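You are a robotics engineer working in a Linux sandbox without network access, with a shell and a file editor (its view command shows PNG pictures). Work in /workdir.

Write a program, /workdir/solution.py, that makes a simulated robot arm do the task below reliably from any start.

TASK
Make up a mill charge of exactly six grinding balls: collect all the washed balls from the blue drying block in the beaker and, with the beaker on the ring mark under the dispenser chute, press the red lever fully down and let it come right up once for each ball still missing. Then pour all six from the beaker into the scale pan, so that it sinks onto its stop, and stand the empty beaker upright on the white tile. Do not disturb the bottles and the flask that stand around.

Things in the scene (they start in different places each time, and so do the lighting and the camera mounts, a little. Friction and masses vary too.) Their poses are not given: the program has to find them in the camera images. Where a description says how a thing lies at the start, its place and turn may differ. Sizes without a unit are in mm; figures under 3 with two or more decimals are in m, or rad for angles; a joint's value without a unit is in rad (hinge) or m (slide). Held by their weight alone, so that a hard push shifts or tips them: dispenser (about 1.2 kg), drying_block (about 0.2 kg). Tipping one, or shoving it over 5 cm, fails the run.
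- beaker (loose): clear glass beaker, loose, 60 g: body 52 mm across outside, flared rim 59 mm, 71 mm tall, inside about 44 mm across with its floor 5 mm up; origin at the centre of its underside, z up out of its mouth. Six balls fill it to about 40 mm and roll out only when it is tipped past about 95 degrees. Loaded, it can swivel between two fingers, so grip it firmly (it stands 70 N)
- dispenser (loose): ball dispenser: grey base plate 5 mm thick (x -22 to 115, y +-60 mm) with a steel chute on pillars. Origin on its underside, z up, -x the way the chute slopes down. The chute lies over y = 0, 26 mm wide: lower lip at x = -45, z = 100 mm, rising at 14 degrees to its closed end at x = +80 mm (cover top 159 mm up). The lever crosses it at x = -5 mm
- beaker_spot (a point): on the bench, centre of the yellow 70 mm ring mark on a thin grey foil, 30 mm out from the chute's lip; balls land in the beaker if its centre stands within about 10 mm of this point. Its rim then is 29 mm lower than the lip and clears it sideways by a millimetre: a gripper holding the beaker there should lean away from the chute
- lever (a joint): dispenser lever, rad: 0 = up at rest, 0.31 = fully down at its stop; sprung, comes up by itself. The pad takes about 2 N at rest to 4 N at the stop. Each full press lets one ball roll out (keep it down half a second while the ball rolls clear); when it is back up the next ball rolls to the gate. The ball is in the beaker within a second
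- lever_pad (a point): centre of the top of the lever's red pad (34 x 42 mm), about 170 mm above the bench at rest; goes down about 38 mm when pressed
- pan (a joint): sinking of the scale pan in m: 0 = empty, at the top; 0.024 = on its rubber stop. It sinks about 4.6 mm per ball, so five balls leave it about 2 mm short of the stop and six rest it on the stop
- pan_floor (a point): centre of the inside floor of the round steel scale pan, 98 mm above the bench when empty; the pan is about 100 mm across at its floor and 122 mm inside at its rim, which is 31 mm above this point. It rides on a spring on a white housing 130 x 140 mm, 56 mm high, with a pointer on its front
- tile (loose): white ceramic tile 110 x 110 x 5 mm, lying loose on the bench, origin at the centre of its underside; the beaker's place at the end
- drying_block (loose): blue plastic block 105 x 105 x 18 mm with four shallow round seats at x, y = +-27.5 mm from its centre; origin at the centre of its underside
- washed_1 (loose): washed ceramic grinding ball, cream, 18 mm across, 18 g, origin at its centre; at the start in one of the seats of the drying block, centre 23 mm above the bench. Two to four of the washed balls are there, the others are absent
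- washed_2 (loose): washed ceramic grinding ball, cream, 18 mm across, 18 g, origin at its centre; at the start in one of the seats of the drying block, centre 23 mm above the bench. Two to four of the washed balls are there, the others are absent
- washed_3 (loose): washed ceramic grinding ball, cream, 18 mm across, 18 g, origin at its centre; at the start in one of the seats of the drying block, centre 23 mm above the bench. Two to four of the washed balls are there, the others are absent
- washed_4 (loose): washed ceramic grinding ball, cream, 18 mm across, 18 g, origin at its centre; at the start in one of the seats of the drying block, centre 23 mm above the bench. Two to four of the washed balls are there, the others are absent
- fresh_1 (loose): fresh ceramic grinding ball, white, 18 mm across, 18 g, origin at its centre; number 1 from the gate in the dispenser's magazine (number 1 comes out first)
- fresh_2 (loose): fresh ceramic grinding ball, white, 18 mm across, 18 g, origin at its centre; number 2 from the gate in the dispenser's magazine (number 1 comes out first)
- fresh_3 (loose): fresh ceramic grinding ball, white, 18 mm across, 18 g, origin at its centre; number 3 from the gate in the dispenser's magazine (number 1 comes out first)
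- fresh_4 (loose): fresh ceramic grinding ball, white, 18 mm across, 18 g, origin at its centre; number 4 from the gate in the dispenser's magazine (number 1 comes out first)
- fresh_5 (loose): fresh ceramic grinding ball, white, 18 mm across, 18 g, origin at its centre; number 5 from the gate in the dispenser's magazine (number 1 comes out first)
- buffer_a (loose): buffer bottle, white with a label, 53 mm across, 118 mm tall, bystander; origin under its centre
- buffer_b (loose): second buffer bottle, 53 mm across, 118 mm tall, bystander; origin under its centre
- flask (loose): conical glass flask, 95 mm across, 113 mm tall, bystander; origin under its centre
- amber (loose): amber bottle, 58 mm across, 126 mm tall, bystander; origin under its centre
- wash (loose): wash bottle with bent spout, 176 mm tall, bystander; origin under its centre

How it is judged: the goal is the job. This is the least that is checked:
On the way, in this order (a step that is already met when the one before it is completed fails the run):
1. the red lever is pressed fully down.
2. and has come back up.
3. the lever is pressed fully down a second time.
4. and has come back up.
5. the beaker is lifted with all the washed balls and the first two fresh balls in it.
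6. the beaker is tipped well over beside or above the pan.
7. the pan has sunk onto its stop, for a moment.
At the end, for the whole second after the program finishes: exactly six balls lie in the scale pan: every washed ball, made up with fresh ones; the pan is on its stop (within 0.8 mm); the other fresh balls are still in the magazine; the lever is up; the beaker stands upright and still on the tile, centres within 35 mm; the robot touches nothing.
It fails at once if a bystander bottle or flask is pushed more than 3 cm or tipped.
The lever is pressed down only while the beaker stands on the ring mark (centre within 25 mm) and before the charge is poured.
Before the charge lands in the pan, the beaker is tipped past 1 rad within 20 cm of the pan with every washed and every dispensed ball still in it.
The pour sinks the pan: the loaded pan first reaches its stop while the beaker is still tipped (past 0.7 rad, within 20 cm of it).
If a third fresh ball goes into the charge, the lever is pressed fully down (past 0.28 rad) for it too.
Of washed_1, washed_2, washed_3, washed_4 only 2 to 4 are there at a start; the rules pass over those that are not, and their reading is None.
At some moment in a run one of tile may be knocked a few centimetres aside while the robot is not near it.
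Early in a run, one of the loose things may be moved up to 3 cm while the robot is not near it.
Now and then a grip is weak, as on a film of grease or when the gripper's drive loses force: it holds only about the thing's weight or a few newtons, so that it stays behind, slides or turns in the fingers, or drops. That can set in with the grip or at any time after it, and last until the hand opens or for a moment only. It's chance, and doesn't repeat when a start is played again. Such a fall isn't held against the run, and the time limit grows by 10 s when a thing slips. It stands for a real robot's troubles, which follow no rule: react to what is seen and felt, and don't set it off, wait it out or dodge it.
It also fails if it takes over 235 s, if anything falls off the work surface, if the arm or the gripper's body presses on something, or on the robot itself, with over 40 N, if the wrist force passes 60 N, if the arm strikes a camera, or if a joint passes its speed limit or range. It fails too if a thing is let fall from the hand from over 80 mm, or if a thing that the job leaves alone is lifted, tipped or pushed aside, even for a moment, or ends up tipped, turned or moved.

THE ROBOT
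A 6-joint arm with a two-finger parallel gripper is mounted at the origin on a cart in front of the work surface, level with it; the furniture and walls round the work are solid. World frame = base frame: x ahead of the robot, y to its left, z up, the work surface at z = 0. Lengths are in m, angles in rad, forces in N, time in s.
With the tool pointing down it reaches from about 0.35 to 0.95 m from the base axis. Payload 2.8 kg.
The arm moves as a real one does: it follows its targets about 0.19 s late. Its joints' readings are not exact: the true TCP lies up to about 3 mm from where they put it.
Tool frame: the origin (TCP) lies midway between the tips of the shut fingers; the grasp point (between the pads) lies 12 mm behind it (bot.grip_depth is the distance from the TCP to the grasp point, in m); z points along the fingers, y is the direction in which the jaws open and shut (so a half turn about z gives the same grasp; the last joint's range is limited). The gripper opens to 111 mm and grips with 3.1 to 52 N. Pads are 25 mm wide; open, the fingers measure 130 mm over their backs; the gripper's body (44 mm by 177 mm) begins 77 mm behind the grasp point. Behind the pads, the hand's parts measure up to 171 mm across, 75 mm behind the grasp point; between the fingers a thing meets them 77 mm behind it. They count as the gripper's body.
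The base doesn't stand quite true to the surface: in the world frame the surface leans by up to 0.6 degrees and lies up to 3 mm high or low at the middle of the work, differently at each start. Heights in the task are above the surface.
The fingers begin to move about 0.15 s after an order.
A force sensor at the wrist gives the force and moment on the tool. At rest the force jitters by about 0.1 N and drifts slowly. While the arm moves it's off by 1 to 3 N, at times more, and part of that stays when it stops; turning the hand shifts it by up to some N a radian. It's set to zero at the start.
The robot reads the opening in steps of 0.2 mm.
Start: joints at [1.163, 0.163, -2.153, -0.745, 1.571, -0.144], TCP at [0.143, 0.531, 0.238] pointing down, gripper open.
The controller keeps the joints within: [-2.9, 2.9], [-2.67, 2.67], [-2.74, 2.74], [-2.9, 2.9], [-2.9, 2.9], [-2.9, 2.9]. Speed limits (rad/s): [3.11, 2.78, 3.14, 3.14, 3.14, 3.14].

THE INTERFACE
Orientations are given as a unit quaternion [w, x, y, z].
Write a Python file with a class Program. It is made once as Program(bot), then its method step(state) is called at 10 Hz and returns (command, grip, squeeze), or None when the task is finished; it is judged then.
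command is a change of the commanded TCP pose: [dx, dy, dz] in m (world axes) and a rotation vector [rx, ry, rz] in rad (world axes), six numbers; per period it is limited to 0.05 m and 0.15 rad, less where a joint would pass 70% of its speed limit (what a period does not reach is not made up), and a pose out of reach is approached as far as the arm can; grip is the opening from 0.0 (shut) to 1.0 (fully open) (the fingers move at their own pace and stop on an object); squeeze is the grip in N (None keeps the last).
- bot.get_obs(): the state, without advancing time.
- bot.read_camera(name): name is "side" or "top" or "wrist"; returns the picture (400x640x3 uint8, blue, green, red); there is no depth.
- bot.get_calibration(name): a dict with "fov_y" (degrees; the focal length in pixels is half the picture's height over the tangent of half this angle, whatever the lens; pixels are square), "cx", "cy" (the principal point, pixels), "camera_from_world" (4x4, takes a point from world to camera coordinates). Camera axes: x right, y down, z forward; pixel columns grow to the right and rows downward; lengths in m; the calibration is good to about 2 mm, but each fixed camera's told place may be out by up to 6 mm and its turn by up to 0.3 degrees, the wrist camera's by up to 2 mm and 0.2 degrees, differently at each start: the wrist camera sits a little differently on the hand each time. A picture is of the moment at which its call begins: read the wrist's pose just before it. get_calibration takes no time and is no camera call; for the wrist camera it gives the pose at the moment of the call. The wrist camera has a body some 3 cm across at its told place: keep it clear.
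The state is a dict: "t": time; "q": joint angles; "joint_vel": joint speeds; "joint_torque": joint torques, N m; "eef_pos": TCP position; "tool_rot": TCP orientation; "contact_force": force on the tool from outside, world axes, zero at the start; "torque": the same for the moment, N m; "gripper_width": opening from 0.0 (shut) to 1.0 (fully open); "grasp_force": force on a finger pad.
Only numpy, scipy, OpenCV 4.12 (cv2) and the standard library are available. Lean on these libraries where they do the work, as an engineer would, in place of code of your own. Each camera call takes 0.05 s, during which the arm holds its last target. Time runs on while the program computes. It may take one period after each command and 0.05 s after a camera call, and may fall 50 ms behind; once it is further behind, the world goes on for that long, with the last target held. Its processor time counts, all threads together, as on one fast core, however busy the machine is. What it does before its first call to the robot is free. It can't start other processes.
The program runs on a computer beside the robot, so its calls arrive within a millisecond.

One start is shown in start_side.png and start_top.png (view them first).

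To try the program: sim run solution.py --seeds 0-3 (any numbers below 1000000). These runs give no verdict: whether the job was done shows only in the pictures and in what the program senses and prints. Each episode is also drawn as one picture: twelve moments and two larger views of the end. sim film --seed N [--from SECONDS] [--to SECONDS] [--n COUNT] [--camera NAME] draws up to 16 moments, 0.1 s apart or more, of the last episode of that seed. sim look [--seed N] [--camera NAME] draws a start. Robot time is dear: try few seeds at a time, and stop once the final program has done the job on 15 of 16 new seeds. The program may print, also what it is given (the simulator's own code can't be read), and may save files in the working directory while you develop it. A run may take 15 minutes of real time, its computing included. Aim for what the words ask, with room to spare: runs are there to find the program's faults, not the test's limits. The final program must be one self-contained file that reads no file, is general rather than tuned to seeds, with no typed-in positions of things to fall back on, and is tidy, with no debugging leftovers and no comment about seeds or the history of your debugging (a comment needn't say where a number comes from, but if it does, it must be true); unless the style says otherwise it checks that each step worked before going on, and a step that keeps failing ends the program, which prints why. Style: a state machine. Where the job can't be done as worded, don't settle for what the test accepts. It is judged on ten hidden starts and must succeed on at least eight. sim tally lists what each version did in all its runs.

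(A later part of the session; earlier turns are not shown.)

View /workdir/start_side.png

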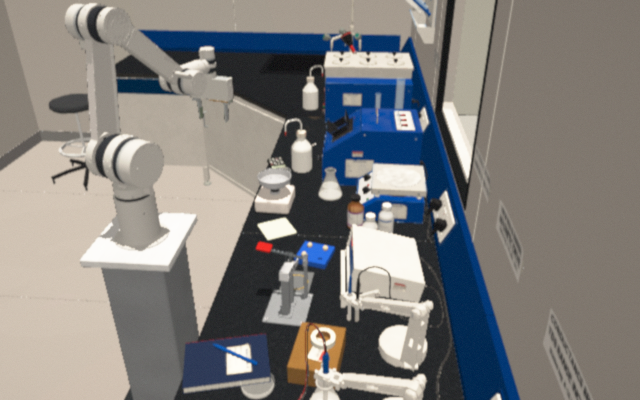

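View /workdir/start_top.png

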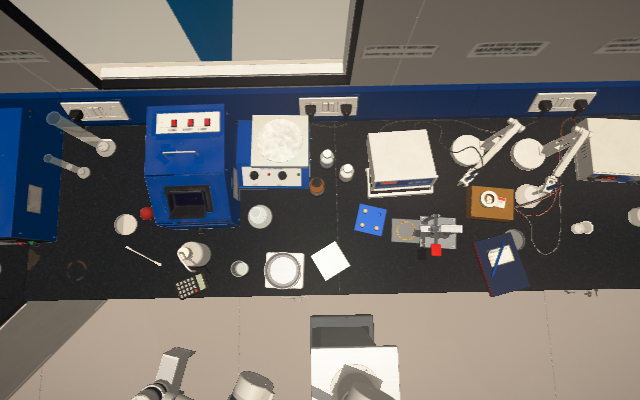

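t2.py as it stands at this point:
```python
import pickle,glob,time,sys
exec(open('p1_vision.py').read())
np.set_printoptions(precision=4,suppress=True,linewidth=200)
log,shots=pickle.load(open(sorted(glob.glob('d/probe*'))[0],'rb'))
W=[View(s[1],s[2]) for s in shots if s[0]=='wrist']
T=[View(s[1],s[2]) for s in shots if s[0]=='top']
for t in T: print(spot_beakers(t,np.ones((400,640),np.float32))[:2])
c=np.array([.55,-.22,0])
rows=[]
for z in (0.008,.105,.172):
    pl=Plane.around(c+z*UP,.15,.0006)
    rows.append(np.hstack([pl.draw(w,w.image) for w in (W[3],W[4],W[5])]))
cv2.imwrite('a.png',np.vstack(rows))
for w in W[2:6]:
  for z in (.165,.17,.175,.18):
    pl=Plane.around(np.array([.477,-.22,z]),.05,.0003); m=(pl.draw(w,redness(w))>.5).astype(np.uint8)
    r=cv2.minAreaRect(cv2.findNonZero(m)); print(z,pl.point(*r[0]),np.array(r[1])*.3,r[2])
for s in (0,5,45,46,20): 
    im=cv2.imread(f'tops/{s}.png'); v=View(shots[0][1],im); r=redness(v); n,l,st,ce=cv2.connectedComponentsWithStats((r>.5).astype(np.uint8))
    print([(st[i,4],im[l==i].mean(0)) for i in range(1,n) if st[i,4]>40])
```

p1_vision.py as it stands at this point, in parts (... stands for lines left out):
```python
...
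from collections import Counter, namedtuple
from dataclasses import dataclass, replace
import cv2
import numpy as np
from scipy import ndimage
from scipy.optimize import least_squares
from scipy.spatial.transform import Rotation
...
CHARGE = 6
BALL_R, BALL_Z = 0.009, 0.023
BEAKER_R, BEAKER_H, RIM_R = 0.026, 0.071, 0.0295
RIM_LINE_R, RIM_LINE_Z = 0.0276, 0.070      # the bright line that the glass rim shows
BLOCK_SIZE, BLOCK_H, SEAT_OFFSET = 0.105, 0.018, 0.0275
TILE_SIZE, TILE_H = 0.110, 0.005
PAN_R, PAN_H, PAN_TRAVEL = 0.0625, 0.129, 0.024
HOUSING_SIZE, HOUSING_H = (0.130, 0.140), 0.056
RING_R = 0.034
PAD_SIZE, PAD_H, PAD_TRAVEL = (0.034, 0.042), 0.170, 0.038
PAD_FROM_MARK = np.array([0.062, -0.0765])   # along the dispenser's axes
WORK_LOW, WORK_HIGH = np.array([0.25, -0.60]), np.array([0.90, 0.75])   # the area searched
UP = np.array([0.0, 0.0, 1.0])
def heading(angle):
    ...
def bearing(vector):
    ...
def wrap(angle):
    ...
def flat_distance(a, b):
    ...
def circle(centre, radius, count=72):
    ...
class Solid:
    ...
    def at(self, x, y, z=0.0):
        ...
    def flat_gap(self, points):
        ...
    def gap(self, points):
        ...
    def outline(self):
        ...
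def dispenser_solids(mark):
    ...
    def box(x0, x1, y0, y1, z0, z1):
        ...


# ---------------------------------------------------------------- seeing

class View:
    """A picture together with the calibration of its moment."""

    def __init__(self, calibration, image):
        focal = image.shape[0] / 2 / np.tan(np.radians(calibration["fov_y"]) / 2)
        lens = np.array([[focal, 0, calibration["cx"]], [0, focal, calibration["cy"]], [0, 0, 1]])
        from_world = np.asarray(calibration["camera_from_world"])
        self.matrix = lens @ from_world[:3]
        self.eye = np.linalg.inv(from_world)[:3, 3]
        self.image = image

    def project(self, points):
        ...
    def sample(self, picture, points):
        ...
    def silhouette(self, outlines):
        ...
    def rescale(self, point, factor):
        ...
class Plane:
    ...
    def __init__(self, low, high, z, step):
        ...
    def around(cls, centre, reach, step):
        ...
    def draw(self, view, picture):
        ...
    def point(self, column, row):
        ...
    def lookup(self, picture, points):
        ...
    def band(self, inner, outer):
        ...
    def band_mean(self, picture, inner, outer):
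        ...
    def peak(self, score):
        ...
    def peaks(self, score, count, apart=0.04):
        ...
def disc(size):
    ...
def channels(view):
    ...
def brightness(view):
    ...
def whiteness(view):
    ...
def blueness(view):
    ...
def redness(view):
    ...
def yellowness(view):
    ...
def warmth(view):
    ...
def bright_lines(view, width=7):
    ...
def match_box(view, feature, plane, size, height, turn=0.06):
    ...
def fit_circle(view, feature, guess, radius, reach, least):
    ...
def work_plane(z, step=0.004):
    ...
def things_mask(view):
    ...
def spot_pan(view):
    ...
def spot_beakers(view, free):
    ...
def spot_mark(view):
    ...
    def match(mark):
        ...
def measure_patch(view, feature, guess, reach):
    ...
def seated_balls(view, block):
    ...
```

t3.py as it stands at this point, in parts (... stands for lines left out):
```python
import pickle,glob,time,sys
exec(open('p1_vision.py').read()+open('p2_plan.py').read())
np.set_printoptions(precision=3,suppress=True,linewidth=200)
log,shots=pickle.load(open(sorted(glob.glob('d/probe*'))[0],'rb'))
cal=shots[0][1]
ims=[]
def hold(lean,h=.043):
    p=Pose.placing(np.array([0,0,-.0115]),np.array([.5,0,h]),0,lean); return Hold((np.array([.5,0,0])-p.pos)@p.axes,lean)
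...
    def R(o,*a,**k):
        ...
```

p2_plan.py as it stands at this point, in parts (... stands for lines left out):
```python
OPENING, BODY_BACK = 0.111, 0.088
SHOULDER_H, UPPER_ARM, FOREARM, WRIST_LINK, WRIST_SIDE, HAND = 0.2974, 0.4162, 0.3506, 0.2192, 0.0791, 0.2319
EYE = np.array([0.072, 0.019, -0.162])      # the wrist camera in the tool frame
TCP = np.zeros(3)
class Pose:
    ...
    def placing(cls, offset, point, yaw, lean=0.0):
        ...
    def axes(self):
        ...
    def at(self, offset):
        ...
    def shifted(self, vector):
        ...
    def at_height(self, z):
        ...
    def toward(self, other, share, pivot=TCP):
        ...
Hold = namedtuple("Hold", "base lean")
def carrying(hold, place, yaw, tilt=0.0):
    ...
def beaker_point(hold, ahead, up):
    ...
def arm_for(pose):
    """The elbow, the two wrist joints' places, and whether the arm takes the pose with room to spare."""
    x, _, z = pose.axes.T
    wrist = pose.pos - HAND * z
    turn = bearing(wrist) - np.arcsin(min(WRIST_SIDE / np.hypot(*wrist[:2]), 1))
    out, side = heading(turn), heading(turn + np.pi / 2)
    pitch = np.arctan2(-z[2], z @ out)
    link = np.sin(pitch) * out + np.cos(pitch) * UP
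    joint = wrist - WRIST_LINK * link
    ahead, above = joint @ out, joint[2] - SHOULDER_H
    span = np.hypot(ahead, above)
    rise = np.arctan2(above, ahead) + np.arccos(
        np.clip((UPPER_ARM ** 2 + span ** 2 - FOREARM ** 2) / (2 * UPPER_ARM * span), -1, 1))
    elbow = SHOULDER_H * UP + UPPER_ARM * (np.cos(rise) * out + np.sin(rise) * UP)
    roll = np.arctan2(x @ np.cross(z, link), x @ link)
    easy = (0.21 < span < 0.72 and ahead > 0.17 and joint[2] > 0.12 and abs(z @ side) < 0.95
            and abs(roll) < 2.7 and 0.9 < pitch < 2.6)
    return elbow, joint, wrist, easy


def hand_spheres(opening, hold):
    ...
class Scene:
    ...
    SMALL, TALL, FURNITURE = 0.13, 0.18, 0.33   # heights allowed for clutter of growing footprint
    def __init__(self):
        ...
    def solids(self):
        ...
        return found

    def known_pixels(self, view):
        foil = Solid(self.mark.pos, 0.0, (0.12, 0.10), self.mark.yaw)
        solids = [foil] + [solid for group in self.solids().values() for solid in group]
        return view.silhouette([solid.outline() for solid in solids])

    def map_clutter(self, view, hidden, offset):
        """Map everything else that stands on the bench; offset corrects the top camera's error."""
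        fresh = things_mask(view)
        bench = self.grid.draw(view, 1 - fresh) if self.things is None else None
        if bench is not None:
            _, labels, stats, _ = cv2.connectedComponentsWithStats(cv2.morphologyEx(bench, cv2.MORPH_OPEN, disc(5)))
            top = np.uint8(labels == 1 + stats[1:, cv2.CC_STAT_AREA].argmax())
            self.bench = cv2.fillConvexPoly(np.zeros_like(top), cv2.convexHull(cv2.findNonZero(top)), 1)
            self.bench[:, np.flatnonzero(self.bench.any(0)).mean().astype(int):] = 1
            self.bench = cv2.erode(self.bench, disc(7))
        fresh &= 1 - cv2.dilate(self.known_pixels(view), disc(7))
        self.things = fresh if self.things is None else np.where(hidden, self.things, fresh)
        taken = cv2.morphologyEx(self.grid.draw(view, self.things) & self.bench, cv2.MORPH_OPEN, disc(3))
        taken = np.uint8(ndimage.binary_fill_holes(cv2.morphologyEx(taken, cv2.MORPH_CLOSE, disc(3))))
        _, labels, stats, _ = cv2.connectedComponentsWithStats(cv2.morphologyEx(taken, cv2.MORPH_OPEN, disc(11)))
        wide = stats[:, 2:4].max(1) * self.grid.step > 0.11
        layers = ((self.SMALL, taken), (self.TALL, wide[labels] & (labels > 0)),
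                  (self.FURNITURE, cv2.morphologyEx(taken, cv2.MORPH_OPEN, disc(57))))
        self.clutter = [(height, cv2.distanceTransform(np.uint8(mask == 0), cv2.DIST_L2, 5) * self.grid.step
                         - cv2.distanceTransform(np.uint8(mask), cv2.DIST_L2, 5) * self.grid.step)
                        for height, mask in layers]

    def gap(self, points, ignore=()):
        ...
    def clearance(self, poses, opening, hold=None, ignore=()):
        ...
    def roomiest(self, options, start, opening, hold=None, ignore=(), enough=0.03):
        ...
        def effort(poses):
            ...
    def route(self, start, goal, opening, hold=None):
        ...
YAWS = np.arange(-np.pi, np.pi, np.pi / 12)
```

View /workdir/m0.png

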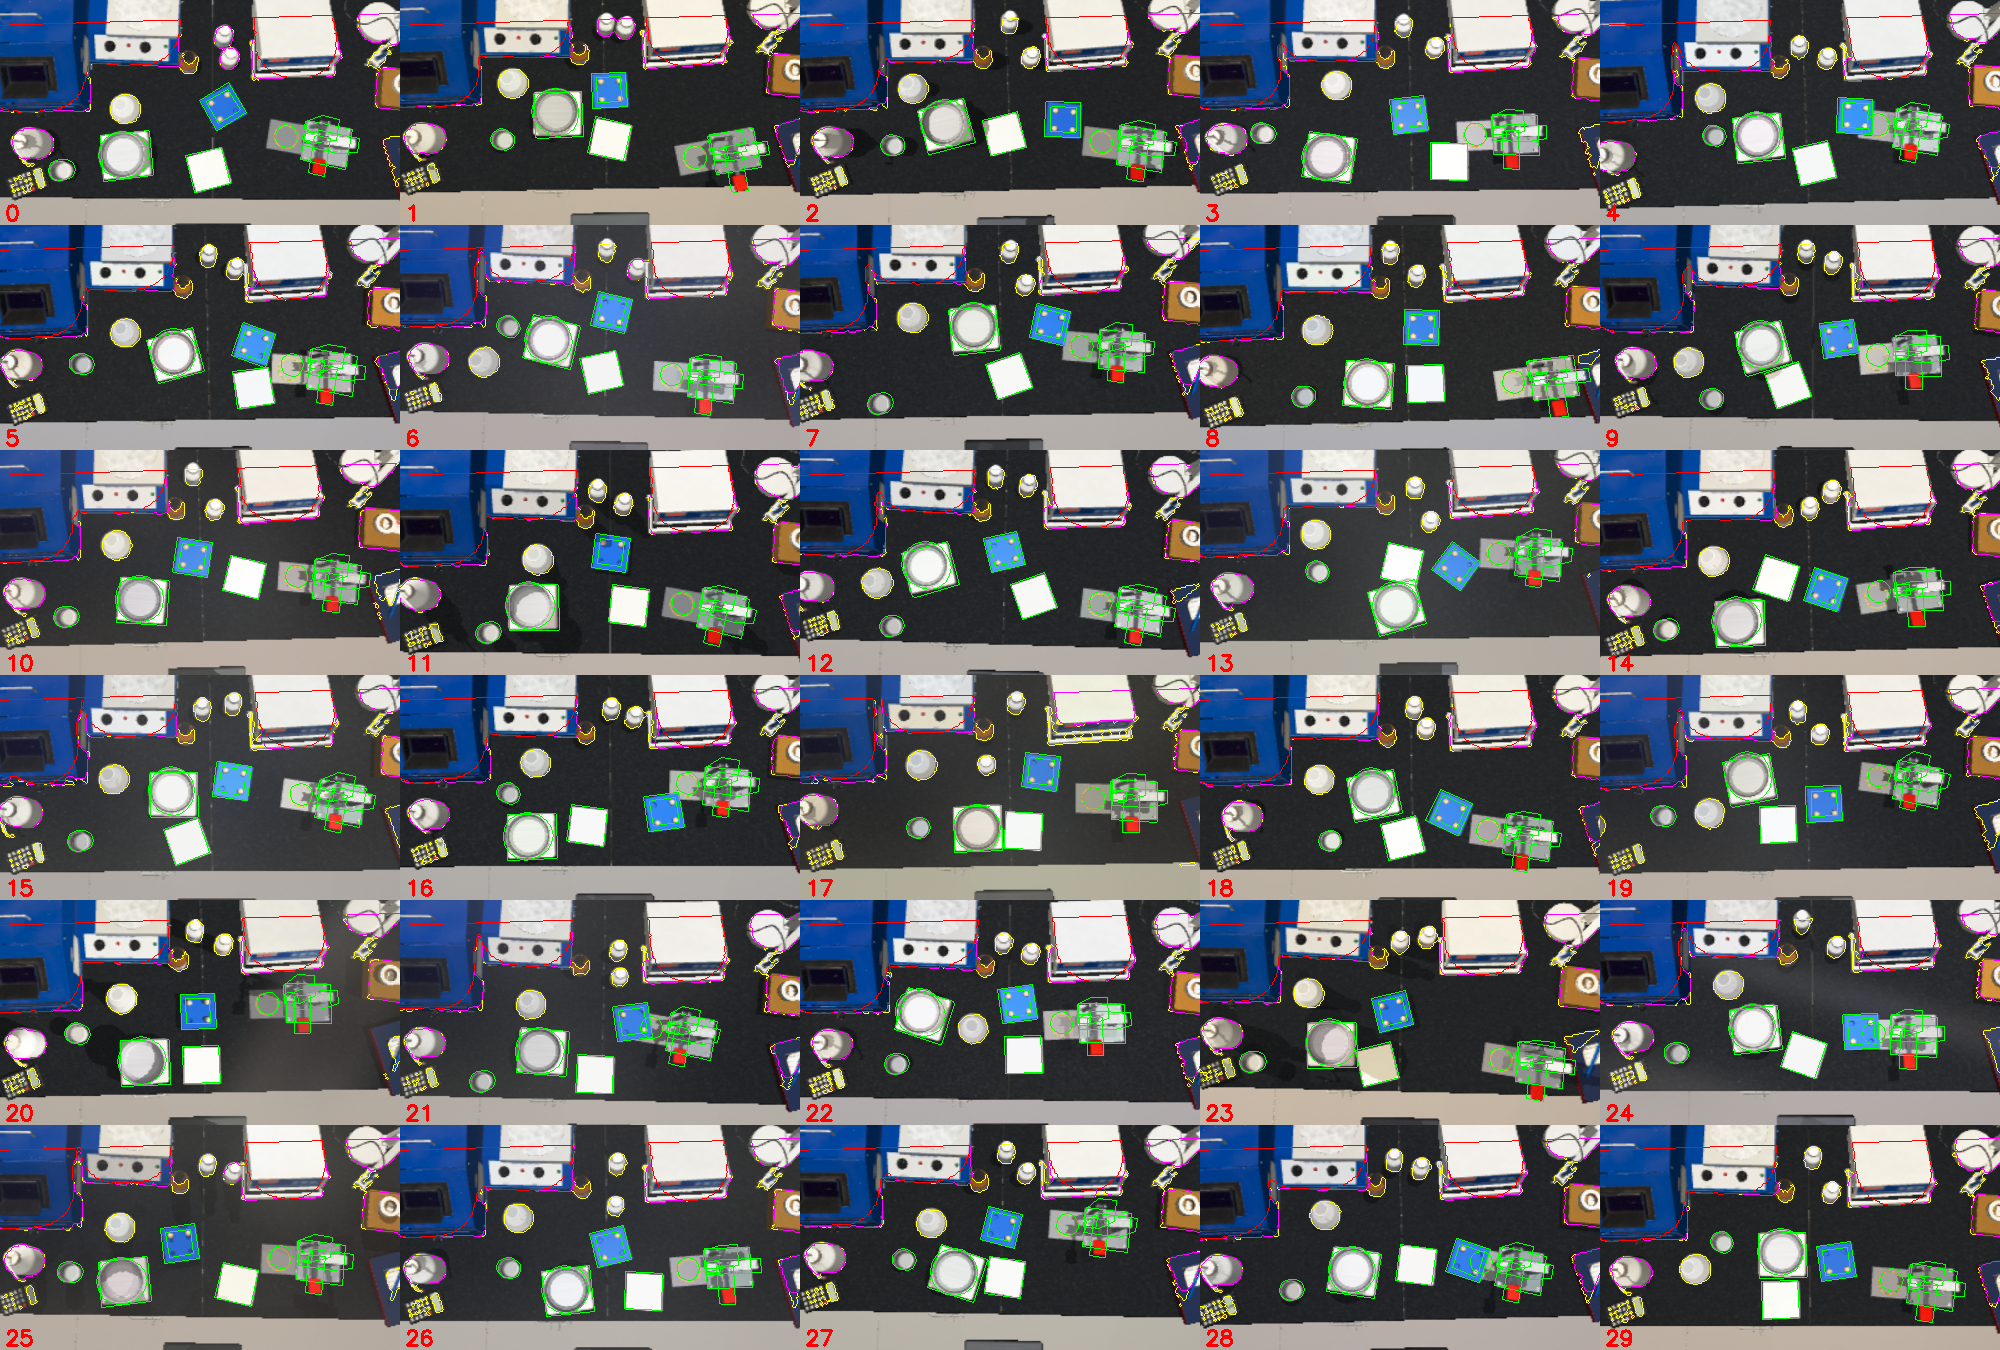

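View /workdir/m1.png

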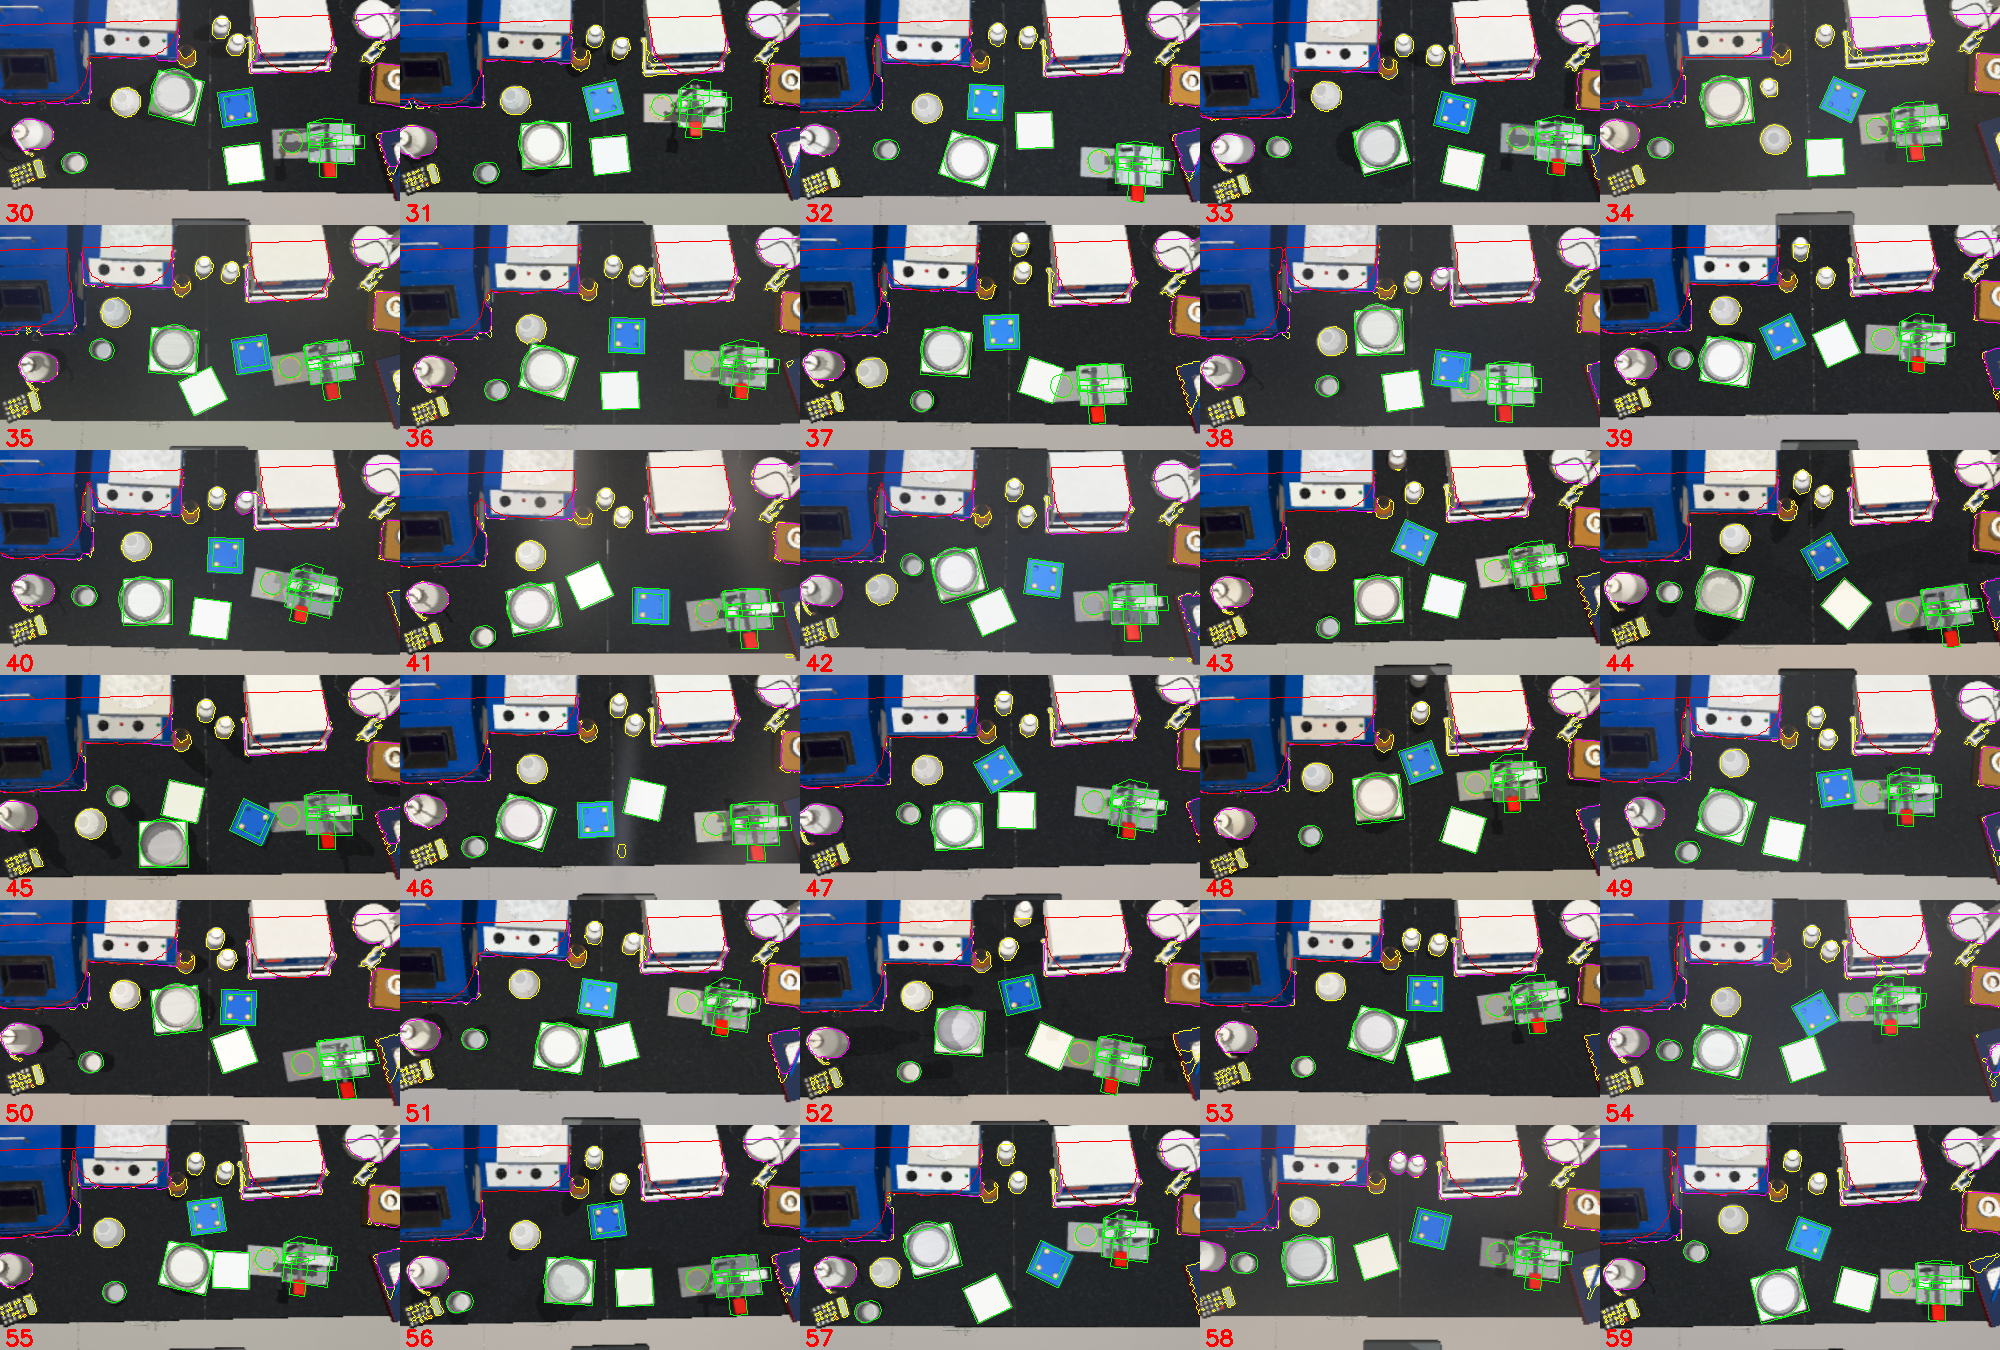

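```bash
cd /workdir; python3 - <<'E'
s=open('p1_vision.py').read()
s=s.replace('''    def __init__(self, calibration, image):''','''    def __init__(self, calibration, image, correction=np.zeros(3)):''')
s=s.replace('''        from_world = np.asarray(calibration["camera_from_world"])
''','''        from_world = np.array(calibration["camera_from_world"])
        from_world[:3, 3] -= from_world[:3, :3] @ correction
''')
open('p1_vision.py','w').write(s)
s=open('p2_plan.py').read()
s=s.replace("joint[2] > 0.12","joint[2] > 0.085").replace("hidden, offset):","hidden):").replace("; offset corrects the top camera's error",'')
open('p2_plan.py','w').write(s)
E
cat > p3_prog.py <<'E'


def upright_hold(lean, height):
    """The hold on a standing beaker whose axis passes the grasp point at some height."""
    return Hold(np.array([0, 0, -0.0115]) - height * Pose(TCP, 0.0, lean).axes[2], lean)


def pouring(hold, pan, yaw, tilt):
    """The pose that has the beaker's lip over the pan and all of the beaker just above the pan's rim."""
    lip = pan - 0.015 * heading(yaw) + (PAN_H + 0.012 + BEAKER_H * max(np.cos(tilt), 0)) * UP
    return Pose.placing(beaker_point(hold, RIM_R, BEAKER_H), lip, yaw, hold.lean - tilt)


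def under_chute(hold, place, mark, yaw):
    """From standing at the mark to clear of the chute: the rim is tipped out from under the lip."""
    back = -heading(mark.yaw)
    return [carrying(hold, place + out * back + up * UP, yaw, tilt)
            for out, up, tilt in ((0, 0.006, 0), (0, 0.013, -0.16), (0.003, 0.028, -0.16), (0.03, 0.05, 0))]


def standing_place(mark, things):
    """The place at the mark with most room from the low things, and that room."""
    places = np.vstack([mark.pos[None]] + [circle(mark.pos, r, 16) for r in (0.002, 0.004)])
    room = np.min([thing.flat_gap(places) for thing in things], axis=0) - BEAKER_R
    best = np.argmax(np.minimum(room, 0.008) - 0.1 * np.linalg.norm(places - mark.pos, axis=1))
    return places[best], room[best]


# ---------------------------------------------------------------- the state machine

PERIOD = 0.1
FIRM, GENTLE = 50.0, 20.0
BEAKER_OPENING, BALL_OPENING = 0.078, 0.036
POUR_TILT = np.radians(115)
TRIES = 4


class Setback(Exception):
    """A step did not work; resume is the state to go on from (by default the same one)."""

    def __init__(self, why, resume=None):
        super().__init__(why)
        self.resume = resume


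class Program:
    """Each state is a generator that yields one command per period and returns the next state."""

    def __init__(self, bot):
        self.bot = bot
        self.obs = bot.get_obs()
        self.target = self.measured_pose()
        self.opening, self.squeeze = OPENING, GENTLE
        self.scene = Scene()
        self.top_correction = np.zeros(3)
        self.hold = None
        self.washed = None
        self.balls_in = 0
        self.shoved = 0.0
        self.machine = self.run()

    def step(self, state):
        self.obs = state
        return next(self.machine, None)

    def run(self):
        state, setbacks = self.survey, Counter()
        while state:
            self.report(state.__name__)
            try:
                state = yield from state()
            except Setback as setback:
                self.report(f"{state.__name__}: {setback}")
                setbacks[str(setback)] += 1
                if setbacks[str(setback)] >= TRIES:
                    self.report(f"giving up: {setback}")
                    return
                state = setback.resume or state
        self.report("done")

    def report(self, text):
        print(f"{self.obs['t']:6.1f} s  {text}")

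    # ------------------------------------------------------------ moving

    def measured_pose(self):
        axes = Rotation.from_quat(self.obs["tool_rot"], scalar_first=True).as_matrix()
        pos, yaw = np.array(self.obs["eef_pos"]), bearing(axes[:, 1]) + np.pi / 2
        return Pose.placing(TCP, pos, yaw, np.arctan2(axes[2, 0], -axes[2, 2]))

    @property
    def width(self):
        return self.obs["gripper_width"] * OPENING

    @property
    def force(self):
        return np.array(self.obs["contact_force"])

    def command(self, pose):
        turn = Rotation.from_matrix(pose.axes @ self.target.axes.T).as_rotvec()
        change, self.target = np.r_[pose.pos - self.target.pos, turn], pose
        yield change, self.opening / OPENING, self.squeeze

    def wait(self, seconds):
        for _ in range(round(seconds / PERIOD)):
            yield from self.command(self.target)

    def settle(self):
        """Wait for the arm to catch up, and make up whatever the controller has dropped."""
        yield from self.wait(0.4)
        goal, here = self.target, self.measured_pose()
        if np.linalg.norm(goal.pos - here.pos) > 0.004 and np.linalg.norm(self.force) < 4:
            self.target = here
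            yield from self.move(goal, speed=0.1)
            yield from self.wait(0.4)

    def move(self, goal, speed=0.3, spin=0.9, pivot=None, watch=None):
        """A smooth straight move; it backs off from an unexpected contact."""
        start = self.target
        if pivot is None:
            pivot = self.hold.base if self.hold else TCP
        length = np.linalg.norm(goal.at(pivot) - start.at(pivot))
        angle = np.hypot(goal.yaw - start.yaw, goal.lean - start.lean)
        duration = max(1.5 * length / speed, 1.5 * angle / spin, np.sqrt(6 * length / 1.2), np.sqrt(6 * angle / 4))
        if duration < 0.03:
            return
        for u in np.linspace(0, 1, int(duration / PERIOD) + 2)[1:]:
            yield from self.command(start.toward(goal, u * u * (3 - 2 * u), pivot))
            if np.linalg.norm(self.force) > 16:
                here = self.measured_pose()
                yield from self.command(here.shifted(0.008 * self.force / np.linalg.norm(self.force)))
                yield from self.wait(0.5)
                raise Setback("bumped into something")
            if watch:
                watch()

    def travel(self, goal, speed=0.3, spin=0.9, watch=None):
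        for pose in self.scene.route(self.target, goal, max(self.opening, self.width), self.hold):
            yield from self.move(pose, speed, spin, watch=watch)

    def touch(self, direction, reach, speed=0.01, force=3.0):
        """Creep until something resists; the TCP's place at that moment, or None."""
        start, rest = self.target, self.force
        for distance in np.arange(speed * PERIOD, reach, speed * PERIOD):
            yield from self.command(start.shifted(distance * direction))
            if (rest - self.force) @ direction > force:
                contact = np.array(self.obs["eef_pos"])
                yield from self.command(start.shifted((contact - start.pos) @ direction * direction))
                return contact
        return None

    def grip(self, opening, squeeze=None):
        """Set the jaws and wait until they have stopped."""
        self.opening, self.squeeze = opening, squeeze or self.squeeze
        yield from self.wait(0.3)
        for _ in range(15):
            before = self.width
            yield from self.wait(PERIOD)
            if abs(self.width - before) < 0.0005:
                break

    def choose(self, options, opening, hold=None, ignore=(), enough=0.03):
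        poses, room = self.scene.roomiest(options, self.target, opening, hold, ignore, enough)
        self.report(f"room {room*1000:.0f} yaw {poses[0].yaw:.2f} lean {poses[0].lean:.2f}") #DEV
        if room < -0.02:
            raise Setback("no room for the hand")
        return poses

    # ------------------------------------------------------------ looking

    def view(self, name):
        calibration = self.bot.get_calibration(name)
        return View(calibration, self.bot.read_camera(name), self.top_correction * (name == "top"))

    def look_down_on(self, point, heights):
        """Bring the wrist camera straight above a point, at the first of some heights that has room."""
        self.refresh_clutter()
        for height in heights:
            options = [[Pose.placing(EYE, point + height * UP, yaw)] for yaw in np.r_[self.target.yaw, YAWS]]
            poses, room = self.scene.roomiest(options, self.target, self.opening, enough=0.025)
            if room > 0.015:
                break
        yield from self.travel(poses[0])
        yield from self.settle()
        return self.view("wrist")

    def arm_pixels(self, view):
        pose = self.measured_pose()
        chain = [SHOULDER_H * UP, *arm_for(pose)[:3]]
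        outlines = [np.vstack([circle(a, 0.11, 12), circle(b, 0.11, 12)]) for a, b in zip(chain, chain[1:])]
        return view.silhouette(outlines + [np.vstack([circle(pose.pos, 0.09, 12), circle(chain[-1], 0.13, 12)])])

    def refresh_clutter(self):
        view = self.view("top")
        self.scene.map_clutter(view, self.arm_pixels(view))

    def measure_block(self, view):
        scene = self.scene
        top, sides, yaw = measure_patch(view, blueness(view), scene.block.pos + BLOCK_H * UP, 0.12)
        self.report(f"block {top} {sides}") #DEV
        if np.abs(sides - BLOCK_SIZE).max() > 0.008:
            scene.block = replace(scene.block, pos=top - BLOCK_H * UP)
            raise Setback("the drying block is not seen whole")
        scene.block = replace(scene.block, pos=view.rescale(top, BLOCK_SIZE / sides.mean()) - BLOCK_H * UP, yaw=yaw)

    def measure_tile(self, view):
        scene, tile = self.scene, self.scene.tile
        others = [solid.outline() for name in ("pan", "dispenser") for solid in scene.solids()[name]]
        white = whiteness(view) ** 2 * (1 - view.silhouette(others))
        tile, match = match_box(view, white, Plane.around(tile.pos + TILE_H * UP, 0.15, 0.0015), tile.size, TILE_H, 0.04)
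        self.report(f"tile {tile.pos} {match}") #DEV
        if match < 0.4:
            raise Setback("the tile is not seen")
        scene.tile = tile

    def measure_beaker(self, view, guess, reach=0.04):
        rim, seen = fit_circle(view, bright_lines(view), guess + RIM_LINE_Z * UP, RIM_LINE_R, reach, 12)
        self.report(f"beaker {rim} {seen}") #DEV
        return rim - RIM_LINE_Z * UP if seen > 0.55 and abs(rim[2] - RIM_LINE_Z) < 0.02 else None

    # ------------------------------------------------------------ the states

    def survey(self):
        """Find everything in the top picture, whose error is taken out by a close look at the pan."""
        scene = self.scene
        calibration, image = self.bot.get_calibration("top"), self.bot.read_camera("top")
        rough, _ = spot_pan(View(calibration, image))
        yield from self.move(Pose.placing(EYE, rough + 0.41 * UP, bearing(rough) - 0.5))
        yield from self.settle()
        view = self.view("wrist")
        rim, seen = fit_circle(view, bright_lines(view, 9), rough + PAN_H * UP, PAN_R, 0.03, 12)
        self.report(f"pan {rim} {seen} {rough}") #DEV
        if seen < 0.35:
            raise Setback("the scale pan is not found")
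        scene.pan = rim - PAN_H * UP
        self.top_correction = (scene.pan - rough) * [1, 1, 0]

        view = View(calibration, image, self.top_correction)
        scene.housing, _ = match_box(view, np.float32(things_mask(view)), Plane.around(
            scene.pan + HOUSING_H * UP, 0.13, 0.004), HOUSING_SIZE, HOUSING_H, 0.08)
        scene.mark = spot_mark(view)
        scene.block, block_match = match_box(view, blueness(view), work_plane(BLOCK_H), (BLOCK_SIZE,) * 2, BLOCK_H, 0.1)
        if scene.mark is None or block_match < 0.5:
            raise Setback("the dispenser or the drying block is not found")
        free = 1 - np.float32(view.silhouette([s.outline() for group in scene.solids().values() for s in group]))
        scene.tile, _ = match_box(view, whiteness(view) * free, work_plane(TILE_H), (TILE_SIZE,) * 2, TILE_H, 0.1)
        self.beaker_guesses = spot_beakers(view, free)
        scene.beaker = self.beaker_guesses[0]
        scene.map_clutter(view, None)
        return self.inspect_dispenser

    def inspect_dispenser(self):
        """Measure the ring mark and the lever's pad, which between them give the dispenser's pose."""
        scene = self.scene
        yield from self.travel(Pose.placing(EYE, scene.mark.at(-0.005, -0.03, 0.40), scene.mark.yaw, 0.3))
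        yield from self.settle()
        view = self.view("wrist")
        ring, seen = fit_circle(view, yellowness(view), scene.mark.pos, RING_R, 0.045, 12)
        pad, sides, _ = measure_patch(view, redness(view), scene.mark.at(*PAD_FROM_MARK, PAD_H + ring[2]), 0.07)
        self.report(f"ring {ring} {seen} pad {pad} {sides} {flat_distance(pad, ring)}") #DEV
        if seen < 0.2 or abs(flat_distance(pad, ring) - np.linalg.norm(PAD_FROM_MARK)) > 0.01:
            raise Setback("the ring mark and the lever are not seen")
        scene.mark = replace(scene.mark, pos=ring, yaw=wrap(bearing(pad - ring) - bearing(PAD_FROM_MARK)))
        return self.inspect_mark

    def inspect_mark(self):
        """See whether the drying block or the tile lies where the beaker has to stand."""
        scene = self.scene
        if scene.block.flat_gap(scene.mark.pos) < BEAKER_R + 0.05:
            self.measure_block((yield from self.look_down_on(scene.block.pos, (0.34, 0.38, 0.42))))
        if scene.tile.flat_gap(scene.mark.pos) < BEAKER_R + 0.05:
            self.measure_tile((yield from self.look_down_on(scene.tile.pos, (0.38, 0.42))))
        self.place, room = standing_place(scene.mark, (scene.block, scene.tile))
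        self.report(f"place room {room}") #DEV
        return self.fetch_beaker if room > 0.003 else self.clear_mark

    def clear_mark(self):
        """Push the block or the tile off the mark with the shut fingers, no further than it takes."""
        scene = self.scene
        name = min(("block", "tile"), key=lambda n: getattr(scene, n).flat_gap(scene.mark.pos))
        thing = getattr(scene, name)
        pushes = []
        for side in range(4):
            way = heading(thing.yaw + side * np.pi / 2)
            length = next((d for d in np.arange(0.002, 0.07, 0.001) if standing_place(
                scene.mark, [replace(thing, pos=thing.pos + d * way)])[1] > 0.006), None)
            if length is None or name == "block" and self.shoved + length > 0.045:
                continue
            face = thing.pos - thing.size[0] / 2 * way
            options = [[Pose.placing(TCP, face - d * way + 0.005 * UP, yaw, lean) for d in (0.026, -length)]
                       for yaw in bearing(way) + np.pi * np.arange(4) / 2 for lean in (0, 0.2, -0.2, 0.35, -0.35)]
            poses, room = scene.roomiest(options, self.target, 0.0, ignore=("block", "tile"), enough=0.02)
            ahead = scene.gap(replace(thing, pos=thing.pos + length * way).outline() + 0.006 * UP, ("block", "tile"))
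            pushes.append((min(room, 0.01) * 3 + min(ahead.min(), 0) * 3 - length, poses[0], way, length))
        if not pushes:
            raise Setback(f"the {name} cannot be pushed off the ring mark")
        _, start, way, length = max(pushes, key=lambda push: push[0])
        self.report(f"push {[(p[0],p[1].yaw,p[1].lean,p[2],p[3]) for p in pushes]}") #DEV
        self.opening = 0.0
        yield from self.travel(start.shifted(0.03 * UP - 0.02 * start.axes[:, 2]))
        yield from self.move(start.shifted(0.025 * UP))
        yield from self.move(start.shifted(0.006 * UP), 0.1)
        yield from self.settle()
        yield from self.touch(-UP, 0.025)
        yield from self.move(self.target.shifted((0.002 if name == "tile" else 0.005) * UP))
        # How far the fingers' leading edge is from the thing's side.
        corners = self.target.at(np.array([(x, y, 0) for x in (-0.0125, 0.0125) for y in (-0.004, 0.004)]))
        tip = corners[np.argmax(corners @ way)]
        slope = max(self.target.axes[:, 2] @ way / self.target.axes[2, 2], 0)
        gap = (thing.pos - tip) @ way - thing.size[0] / 2 - slope * max(thing.pos[2] + thing.height - tip[2], 0)
        yield from self.move(self.target.shifted((gap + length) * way), 0.04)
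        yield from self.wait(0.3)
        setattr(scene, name, replace(thing, pos=thing.pos + length * way))
        self.shoved += length * (name == "block")
        yield from self.move(self.target.shifted(-0.004 * way))
        yield from self.move(self.target.shifted(0.035 * UP - 0.02 * self.target.axes[:, 2]))
        return self.inspect_mark

    def grasp_beaker(self, holds, ignore=()):
        """Close on the standing beaker with one of some holds; at the mark, from outside the chute."""
        scene = self.scene
        at_mark = flat_distance(scene.beaker, scene.mark.pos) < 0.03
        for hold in holds:
            if at_mark:
                options = [under_chute(hold, scene.beaker, scene.mark, yaw)
                           for yaw in scene.mark.yaw + np.linspace(-0.6, 0.6, 9)]
            else:
                options = [[carrying(hold, scene.beaker + up * UP, yaw) for up in (0, 0.04)] for yaw in YAWS]
            poses, room = scene.roomiest(options, self.target, BEAKER_OPENING, ignore=("beaker",))
            self.report(f"grasp room {room}") #DEV
            if hold is holds[0] or room > best[2] + 0.005:
                best = hold, poses, room
        hold, poses, room = best
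        if room < -0.02:
            raise Setback("no room to grasp the beaker")
        grasp = carrying(hold, scene.beaker, poses[0].yaw)
        self.opening = BEAKER_OPENING
        yield from self.travel(grasp.shifted(-0.065 * grasp.axes[:, 2]) if at_mark else grasp.shifted(0.06 * UP))
        yield from self.move(grasp, 0.1)
        yield from self.settle()
        yield from self.grip(0.0, FIRM)
        self.report(f"width {self.width} f {self.obs['grasp_force']}") #DEV
        if abs(self.width - 2 * BEAKER_R) > 0.006:
            yield from self.let_go()
            raise Setback("the fingers did not close on the beaker")
        self.hold, scene.beaker = hold, None
        for pose in poses:
            yield from self.move(pose, 0.1, 0.5)

    def let_go(self):
        yield from self.grip(BEAKER_OPENING)
        self.hold = None
        yield from self.move(self.target.shifted(-0.065 * self.target.axes[:, 2]), 0.15)

    def set_down(self):
        yield from self.settle()
        contact = yield from self.touch(-UP, 0.03)
        self.report(f"down {self.measured_pose().at(self.hold.base)}") #DEV
        if contact is None:
            raise Setback("the beaker found nothing to stand on")
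        self.scene.beaker = self.target.at(self.hold.base)
        yield from self.let_go()

    def fetch_beaker(self):
        scene = self.scene
        self.opening = BEAKER_OPENING
        view = yield from self.look_down_on(scene.beaker, (0.34, 0.38, 0.42))
        found = self.measure_beaker(view, scene.beaker)
        if found is None:
            raise Setback("the beaker is not found")
        scene.beaker = found
        yield from self.grasp_beaker([upright_hold(lean, 0.045) for lean in (0.3, 0.5)])
        return self.stand_on_mark

    def stand_on_mark(self):
        scene = self.scene
        options = [under_chute(self.hold, self.place, scene.mark, yaw)
                   for yaw in scene.mark.yaw + np.linspace(-0.6, 0.6, 9)]
        poses = self.choose(options, 2 * BEAKER_R)[::-1]
        yield from self.travel(poses[0], 0.25)
        for pose in poses[1:]:
            yield from self.move(pose, 0.08, 0.5)
        yield from self.set_down()
        return self.check_beaker

    def check_beaker(self):
        """Look into the beaker on the mark and decide what it needs next."""
        scene = self.scene
        view = yield from self.look_down_on(scene.mark.at(-0.012, 0), (0.31, 0.35, 0.39))
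        found = self.measure_beaker(view, scene.beaker, 0.03)
        if found is None:
            raise Setback("the beaker is not seen on the mark")
        scene.beaker = found
        self.report(f"off {found - scene.mark.pos}") #DEV
        if flat_distance(found, scene.mark.pos) > 0.008:
            raise Setback("the beaker stands off the mark", self.fetch_beaker)
        if self.washed is None or self.balls_in < self.washed:
            return self.pick_ball
        return self.press_lever if self.balls_in < CHARGE else self.lift_charge

    def pick_ball(self):
        scene = self.scene
        self.opening = BALL_OPENING
        view = yield from self.look_down_on(scene.block.pos, (0.30, 0.34, 0.38, 0.42))
        self.measure_block(view)
        balls = seated_balls(view, scene.block)
        self.report(f"balls {balls}") #DEV
        if self.washed is None:
            self.washed = len(balls)
        ball = min(balls, key=lambda b: flat_distance(b, scene.beaker))
        options = [[Pose.placing(TCP, ball + up * UP, yaw) for up in (0, 0.03)] for yaw in np.r_[self.target.yaw, YAWS]]
        low, high = self.choose(options, BALL_OPENING, ignore=("block", "tile"))
        yield from self.travel(high)
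        yield from self.move(low.shifted(0.001 * UP), 0.1)
        yield from self.settle()
        contact = yield from self.touch(-UP, 0.018)
        self.report(f"block touch {contact} {ball}") #DEV
        yield from self.move(self.target.shifted(0.001 * UP))
        yield from self.grip(0.0, GENTLE)
        self.report(f"width {self.width} f {self.obs['grasp_force']}") #DEV
        yield from self.move(high, 0.1)
        yield from self.wait(0.2)
        if abs(self.width - 2 * BALL_R) > 0.004:
            raise Setback("the ball stayed behind")
        return self.drop_ball

    def drop_ball(self):
        scene = self.scene
        mouth = scene.beaker + (BEAKER_H + 0.001) * UP
        options = [[Pose.placing(TCP, mouth + up * UP, scene.mark.yaw + turn, 0.2 * np.cos(turn)) for up in (0, 0.022)]
                   for turn in YAWS]
        low, high = self.choose(options, 0.024, ignore=("beaker",), enough=0.02)
        yield from self.travel(high, 0.2)
        yield from self.move(low, 0.1)
        yield from self.wait(0.3)
        if abs(self.width - 2 * BALL_R) > 0.004:
            raise Setback("the ball was lost on the way", self.pick_ball)
        yield from self.grip(0.025)
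        self.balls_in += 1
        yield from self.move(high, 0.15)
        return self.check_beaker

    def press_lever(self):
        """Press the pad to its stop, square to the sloping chute, and let it come up."""
        scene = self.scene
        pad = scene.mark.at(*PAD_FROM_MARK, PAD_H)
        on_pad = Pose.placing(TCP, pad, scene.mark.yaw, np.radians(14))
        down = on_pad.axes[:, 2]
        above = on_pad.shifted(-0.018 * down)
        self.opening = 0.0
        yield from self.travel(above)
        yield from self.settle()
        view = self.view("wrist")
        before, _, _ = measure_patch(view, redness(view), pad, 0.04)
        yield from self.move(on_pad.shifted((PAD_TRAVEL - 0.012) * down), 0.06)
        contact = yield from self.touch(down, 0.03, 0.012, 5.0)
        yield from self.wait(0.8)
        self.report(f"press {(contact - pad) @ down} {self.force} {before - pad}") #DEV
        yield from self.move(above, 0.08)
        yield from self.settle()
        view = self.view("wrist")
        after, _, _ = measure_patch(view, redness(view), pad, 0.04)
        self.report(f"pad {after - before}") #DEV
        self.balls_in += 1
        return self.check_beaker

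    def lift_charge(self):
        yield from self.grasp_beaker([upright_hold(np.radians(lean), 0.043) for lean in (48, 42)])
        return self.pour

    def pour(self):
        scene, hold = self.scene, self.hold
        tilts = (0.0, 0.5, 1.0, 1.3, np.pi / 2, POUR_TILT)
        poses = self.choose([[pouring(hold, scene.pan, yaw, tilt) for tilt in tilts] for yaw in YAWS],
                            2 * BEAKER_R, hold, ignore=("pan",), enough=0.04)
        lip, yaw = beaker_point(hold, RIM_R, BEAKER_H), poses[0].yaw
        yield from self.travel(poses[0], 0.2)
        for tilt in np.r_[np.arange(0, 1.4, 0.05), np.arange(1.4, POUR_TILT, 0.02)]:
            yield from self.command(pouring(hold, scene.pan, yaw, tilt))
        yield from self.wait(2.0)
        for tilt in np.arange(POUR_TILT, 0, -0.06):
            yield from self.command(pouring(hold, scene.pan, yaw, tilt))
        return self.stand_on_tile

    def stand_on_tile(self):
        scene, hold = self.scene, self.hold
        options = [[carrying(hold, scene.tile.pos + (TILE_H + up) * UP, yaw) for up in (0.006, 0.05)] for yaw in YAWS]
        low, high = self.choose(options, BEAKER_OPENING, ignore=("tile",))
        yield from self.travel(high)
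        yield from self.move(low, 0.1)
        yield from self.set_down()
        return self.final_check

    def final_check(self):
        scene = self.scene
        view = yield from self.look_down_on(scene.tile.pos, (0.34, 0.38, 0.42))
        self.measure_beaker(view, scene.beaker)
        self.measure_tile(view)
        view = yield from self.look_down_on(scene.pan, (0.34, 0.38, 0.42))
        self.report(fit_circle(view, bright_lines(view, 9), scene.pan + (PAN_H - PAN_TRAVEL) * UP, PAN_R, 0.03, 12))
        return None
E
cat > devtail.py <<'E'


import pickle, time, os
np.set_printoptions(precision=4, suppress=True, linewidth=200)
_P = Program
class Program(_P):
    def __init__(s, bot):
        s.shots = []; s.log = []; s.msgs = []; s.n = 0; s.name = ''
        super().__init__(bot)
    def report(s, text):
        super().report(text); s.msgs.append((s.obs['t'], str(text)))
        if ' ' not in str(text): s.name = text
    def view(s, name):
        cal = s.bot.get_calibration(name)
        v = super().view(name)
        s.shots.append(dict(t=s.obs['t'], cam=name, cal=cal, im=v.image, state=s.name, obs=s.obs, hold=s.hold and tuple(s.hold), n=s.balls_in, beaker=s.scene.beaker, pan=s.scene.pan, mark=s.scene.mark and (s.scene.mark.pos, s.scene.mark.yaw), tile=s.scene.tile and s.scene.tile.pos))
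        return v
    def step(s, st):
        s.log.append(dict(st, tp=s.target.pos, op=s.opening, state=s.name)); s.n += 1
        s.obs = st
        if EXTRA and s.hold and s.n % 8 == 0: s.view('wrist')
        try: r = super().step(st)
        except Exception:
            import traceback; traceback.print_exc(file=__import__('sys').stdout); r = None
        if r is None or s.n % 400 == 0 and False:
            pickle.dump((s.log, s.shots, s.msgs), open('/workdir/d/run_%d.pkl' % (time.time()*1000), 'wb'))
        return r
E
cat > mk.sh <<'E'
cat p1_vision.py p2_plan.py p3_prog.py > full.py
grep -v '#DEV' full.py > solution.py
(cat full.py devtail.py; echo "EXTRA = ${1:-0}") > dev.py
E
sh mk.sh 1; time sim run dev.py --seeds 1
```

```text
seed 1: ran (101.13 s, 0.28 s of it while the program computed)
  peaks (forces smoothed over 0.04 s; joint_speed as a share of its limit): {'wrist_N': 19.68, 'joint_speed': 0.44}
  printed:
       0.0 s  survey
       3.0 s  pan [0.5649 0.1918 0.1259] 0.875 [0.562 0.198 0.   ]
       3.0 s  inspect_dispenser
       6.0 s  ring [ 0.4276 -0.2207  0.0045] 1.0 pad [ 0.3635 -0.2941  0.1745] [0.0418 0.0328] 0.09751414169999355
       6.0 s  inspect_mark
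       6.0 s  place room 0.18191760502578144
       6.0 s  fetch_beaker
       9.7 s  beaker [0.4934 0.3512 0.0706] 1.0
       9.7 s  grasp room 0.034597015708684925
       9.7 s  grasp room 0.040444257438182835
      12.7 s  width 0.051953722062004326 f 49.76616508643929
      13.4 s  stand_on_mark
      13.4 s  room 25 yaw -1.55 lean 0.50
      21.9 s  down [ 0.4283 -0.2208  0.0031]
      23.2 s  check_beaker
      24.5 s  beaker [ 0.4302 -0.2197  0.0733] 1.0
      24.5 s  off [ 0.0025  0.001  -0.0012]
      24.5 s  pick_ball
      27.0 s  block [0.6362 0.0313 0.018 ] [0.1053 0.1052]
      27.0 s  balls [array([0.6098, 0.0032, 0.0238]), array([0.6079, 0.0578, 0.0238]), array([0.6643, 0.0049, 0.0238]), array([0.6628, 0.0591, 0.0238])]
      27.0 s  room 59 yaw -1.55 lean 0.00
      30.0 s  block touch [0.6105 0.0035 0.0177] [0.6098 0.0032 0.0238]
      30.7 s  pick_ball: bumped into something
      30.7 s  pick_ball
      32.4 s  block [0.6372 0.0314 0.0188] [0.1052 0.105 ]
      32.4 s  balls [array([0.611 , 0.0031, 0.0239]), array([0.6089, 0.0578, 0.0239]), array([0.6657, 0.0053, 0.0239]), array([0.6636, 0.0599, 0.0239])]
      32.4 s  room 58 yaw -1.55 lean 0.00
      35.4 s  block touch [0.6115 0.0036 0.0177] [0.611  0.0031 0.0239]
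      36.0 s  width 0.01680205479452055 f 22.04164464783389
      36.8 s  drop_ball
      36.8 s  room 19 yaw -1.40 lean 0.20
      40.9 s  check_beaker
      42.1 s  beaker [ 0.4298 -0.2194  0.0732] 0.9861111111111112
      42.1 s  off [ 0.0021  0.0012 -0.0013]
      42.1 s  pick_ball
      44.7 s  block [0.6462 0.0327 0.0189] [0.1051 0.1047]
      44.7 s  balls [array([0.6173, 0.0584, 0.0237]), array([0.6752, 0.0069, 0.0237]), array([0.672 , 0.0616, 0.0237])]
      44.7 s  room 22 yaw -1.57 lean 0.00
      47.8 s  block touch [0.6761 0.0073 0.0169] [0.6752 0.0069 0.0237]
      48.4 s  width 0.01680205479452055 f 22.457903614849783
      49.2 s  drop_ball
      49.2 s  room 19 yaw -1.40 lean 0.20
      53.7 s  check_beaker
      54.9 s  beaker [ 0.4291 -0.2199  0.0733] 1.0
      54.9 s  off [ 0.0014  0.0007 -0.0012]
      54.9 s  pick_ball
      57.5 s  block [0.6557 0.0323 0.0187] [0.1051 0.105 ]
      57.5 s  balls [array([0.626 , 0.0568, 0.0238]), array([0.6801, 0.0621, 0.0238])]
      57.5 s  room 25 yaw -1.57 lean 0.00
      60.4 s  block touch [0.6264 0.0572 0.0174] [0.626  0.0568 0.0238]
      61.0 s  width 0.01680205479452055 f 22.01307787676342
      61.8 s  drop_ball
      61.8 s  room 19 yaw -1.40 lean 0.20
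      67.4 s  check_beaker
      68.6 s  beaker [ 0.4289 -0.2206  0.0732] 1.0
      68.6 s  off [ 0.0013  0.0001 -0.0013]
      68.6 s  pick_ball
      71.2 s  block [0.6656 0.0317 0.0188] [0.1049 0.105 ]
      71.2 s  balls [array([0.6907, 0.0614, 0.0237])]
      71.2 s  room 23 yaw -2.09 lean 0.00
      75.1 s  block touch [0.6915 0.0617 0.0167] [0.6907 0.0614 0.0237]
      75.7 s  width 0.01680205479452055 f 22.450108611337782
      76.5 s  drop_ball
      76.5 s  room 18 yaw -1.40 lean 0.20
      81.1 s  check_beaker
      82.3 s  beaker [ 0.4286 -0.2209  0.0731] 1.0
      82.3 s  off [ 0.001  -0.0002 -0.0014]
      82.3 s  press_lever
      88.0 s  press 0.03623200239193431 [-4.381   4.3312 18.9222] [-0.001  -0.0016  0.    ]
      88.7 s  press_lever: bumped into something
      88.7 s  press_lever
      93.6 s  press 0.036176784861939267 [-4.097   4.1922 18.6451] [-0.0006 -0.0014  0.    ]
      94.3 s  press_lever: bumped into something
      94.3 s  press_lever
      99.1 s  press 0.03618914712043556 [-4.1628  4.2018 19.09  ] [-0.0009 -0.0016  0.    ]
      99.8 s  press_lever: bumped into something
      99.8 s  giving up: bumped into something
seed 1 drawn, picture: /workdir/pics/film_3_1.png
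1 run

real	2m37.420s
user	0m0.018s
sys	0m0.011s
```

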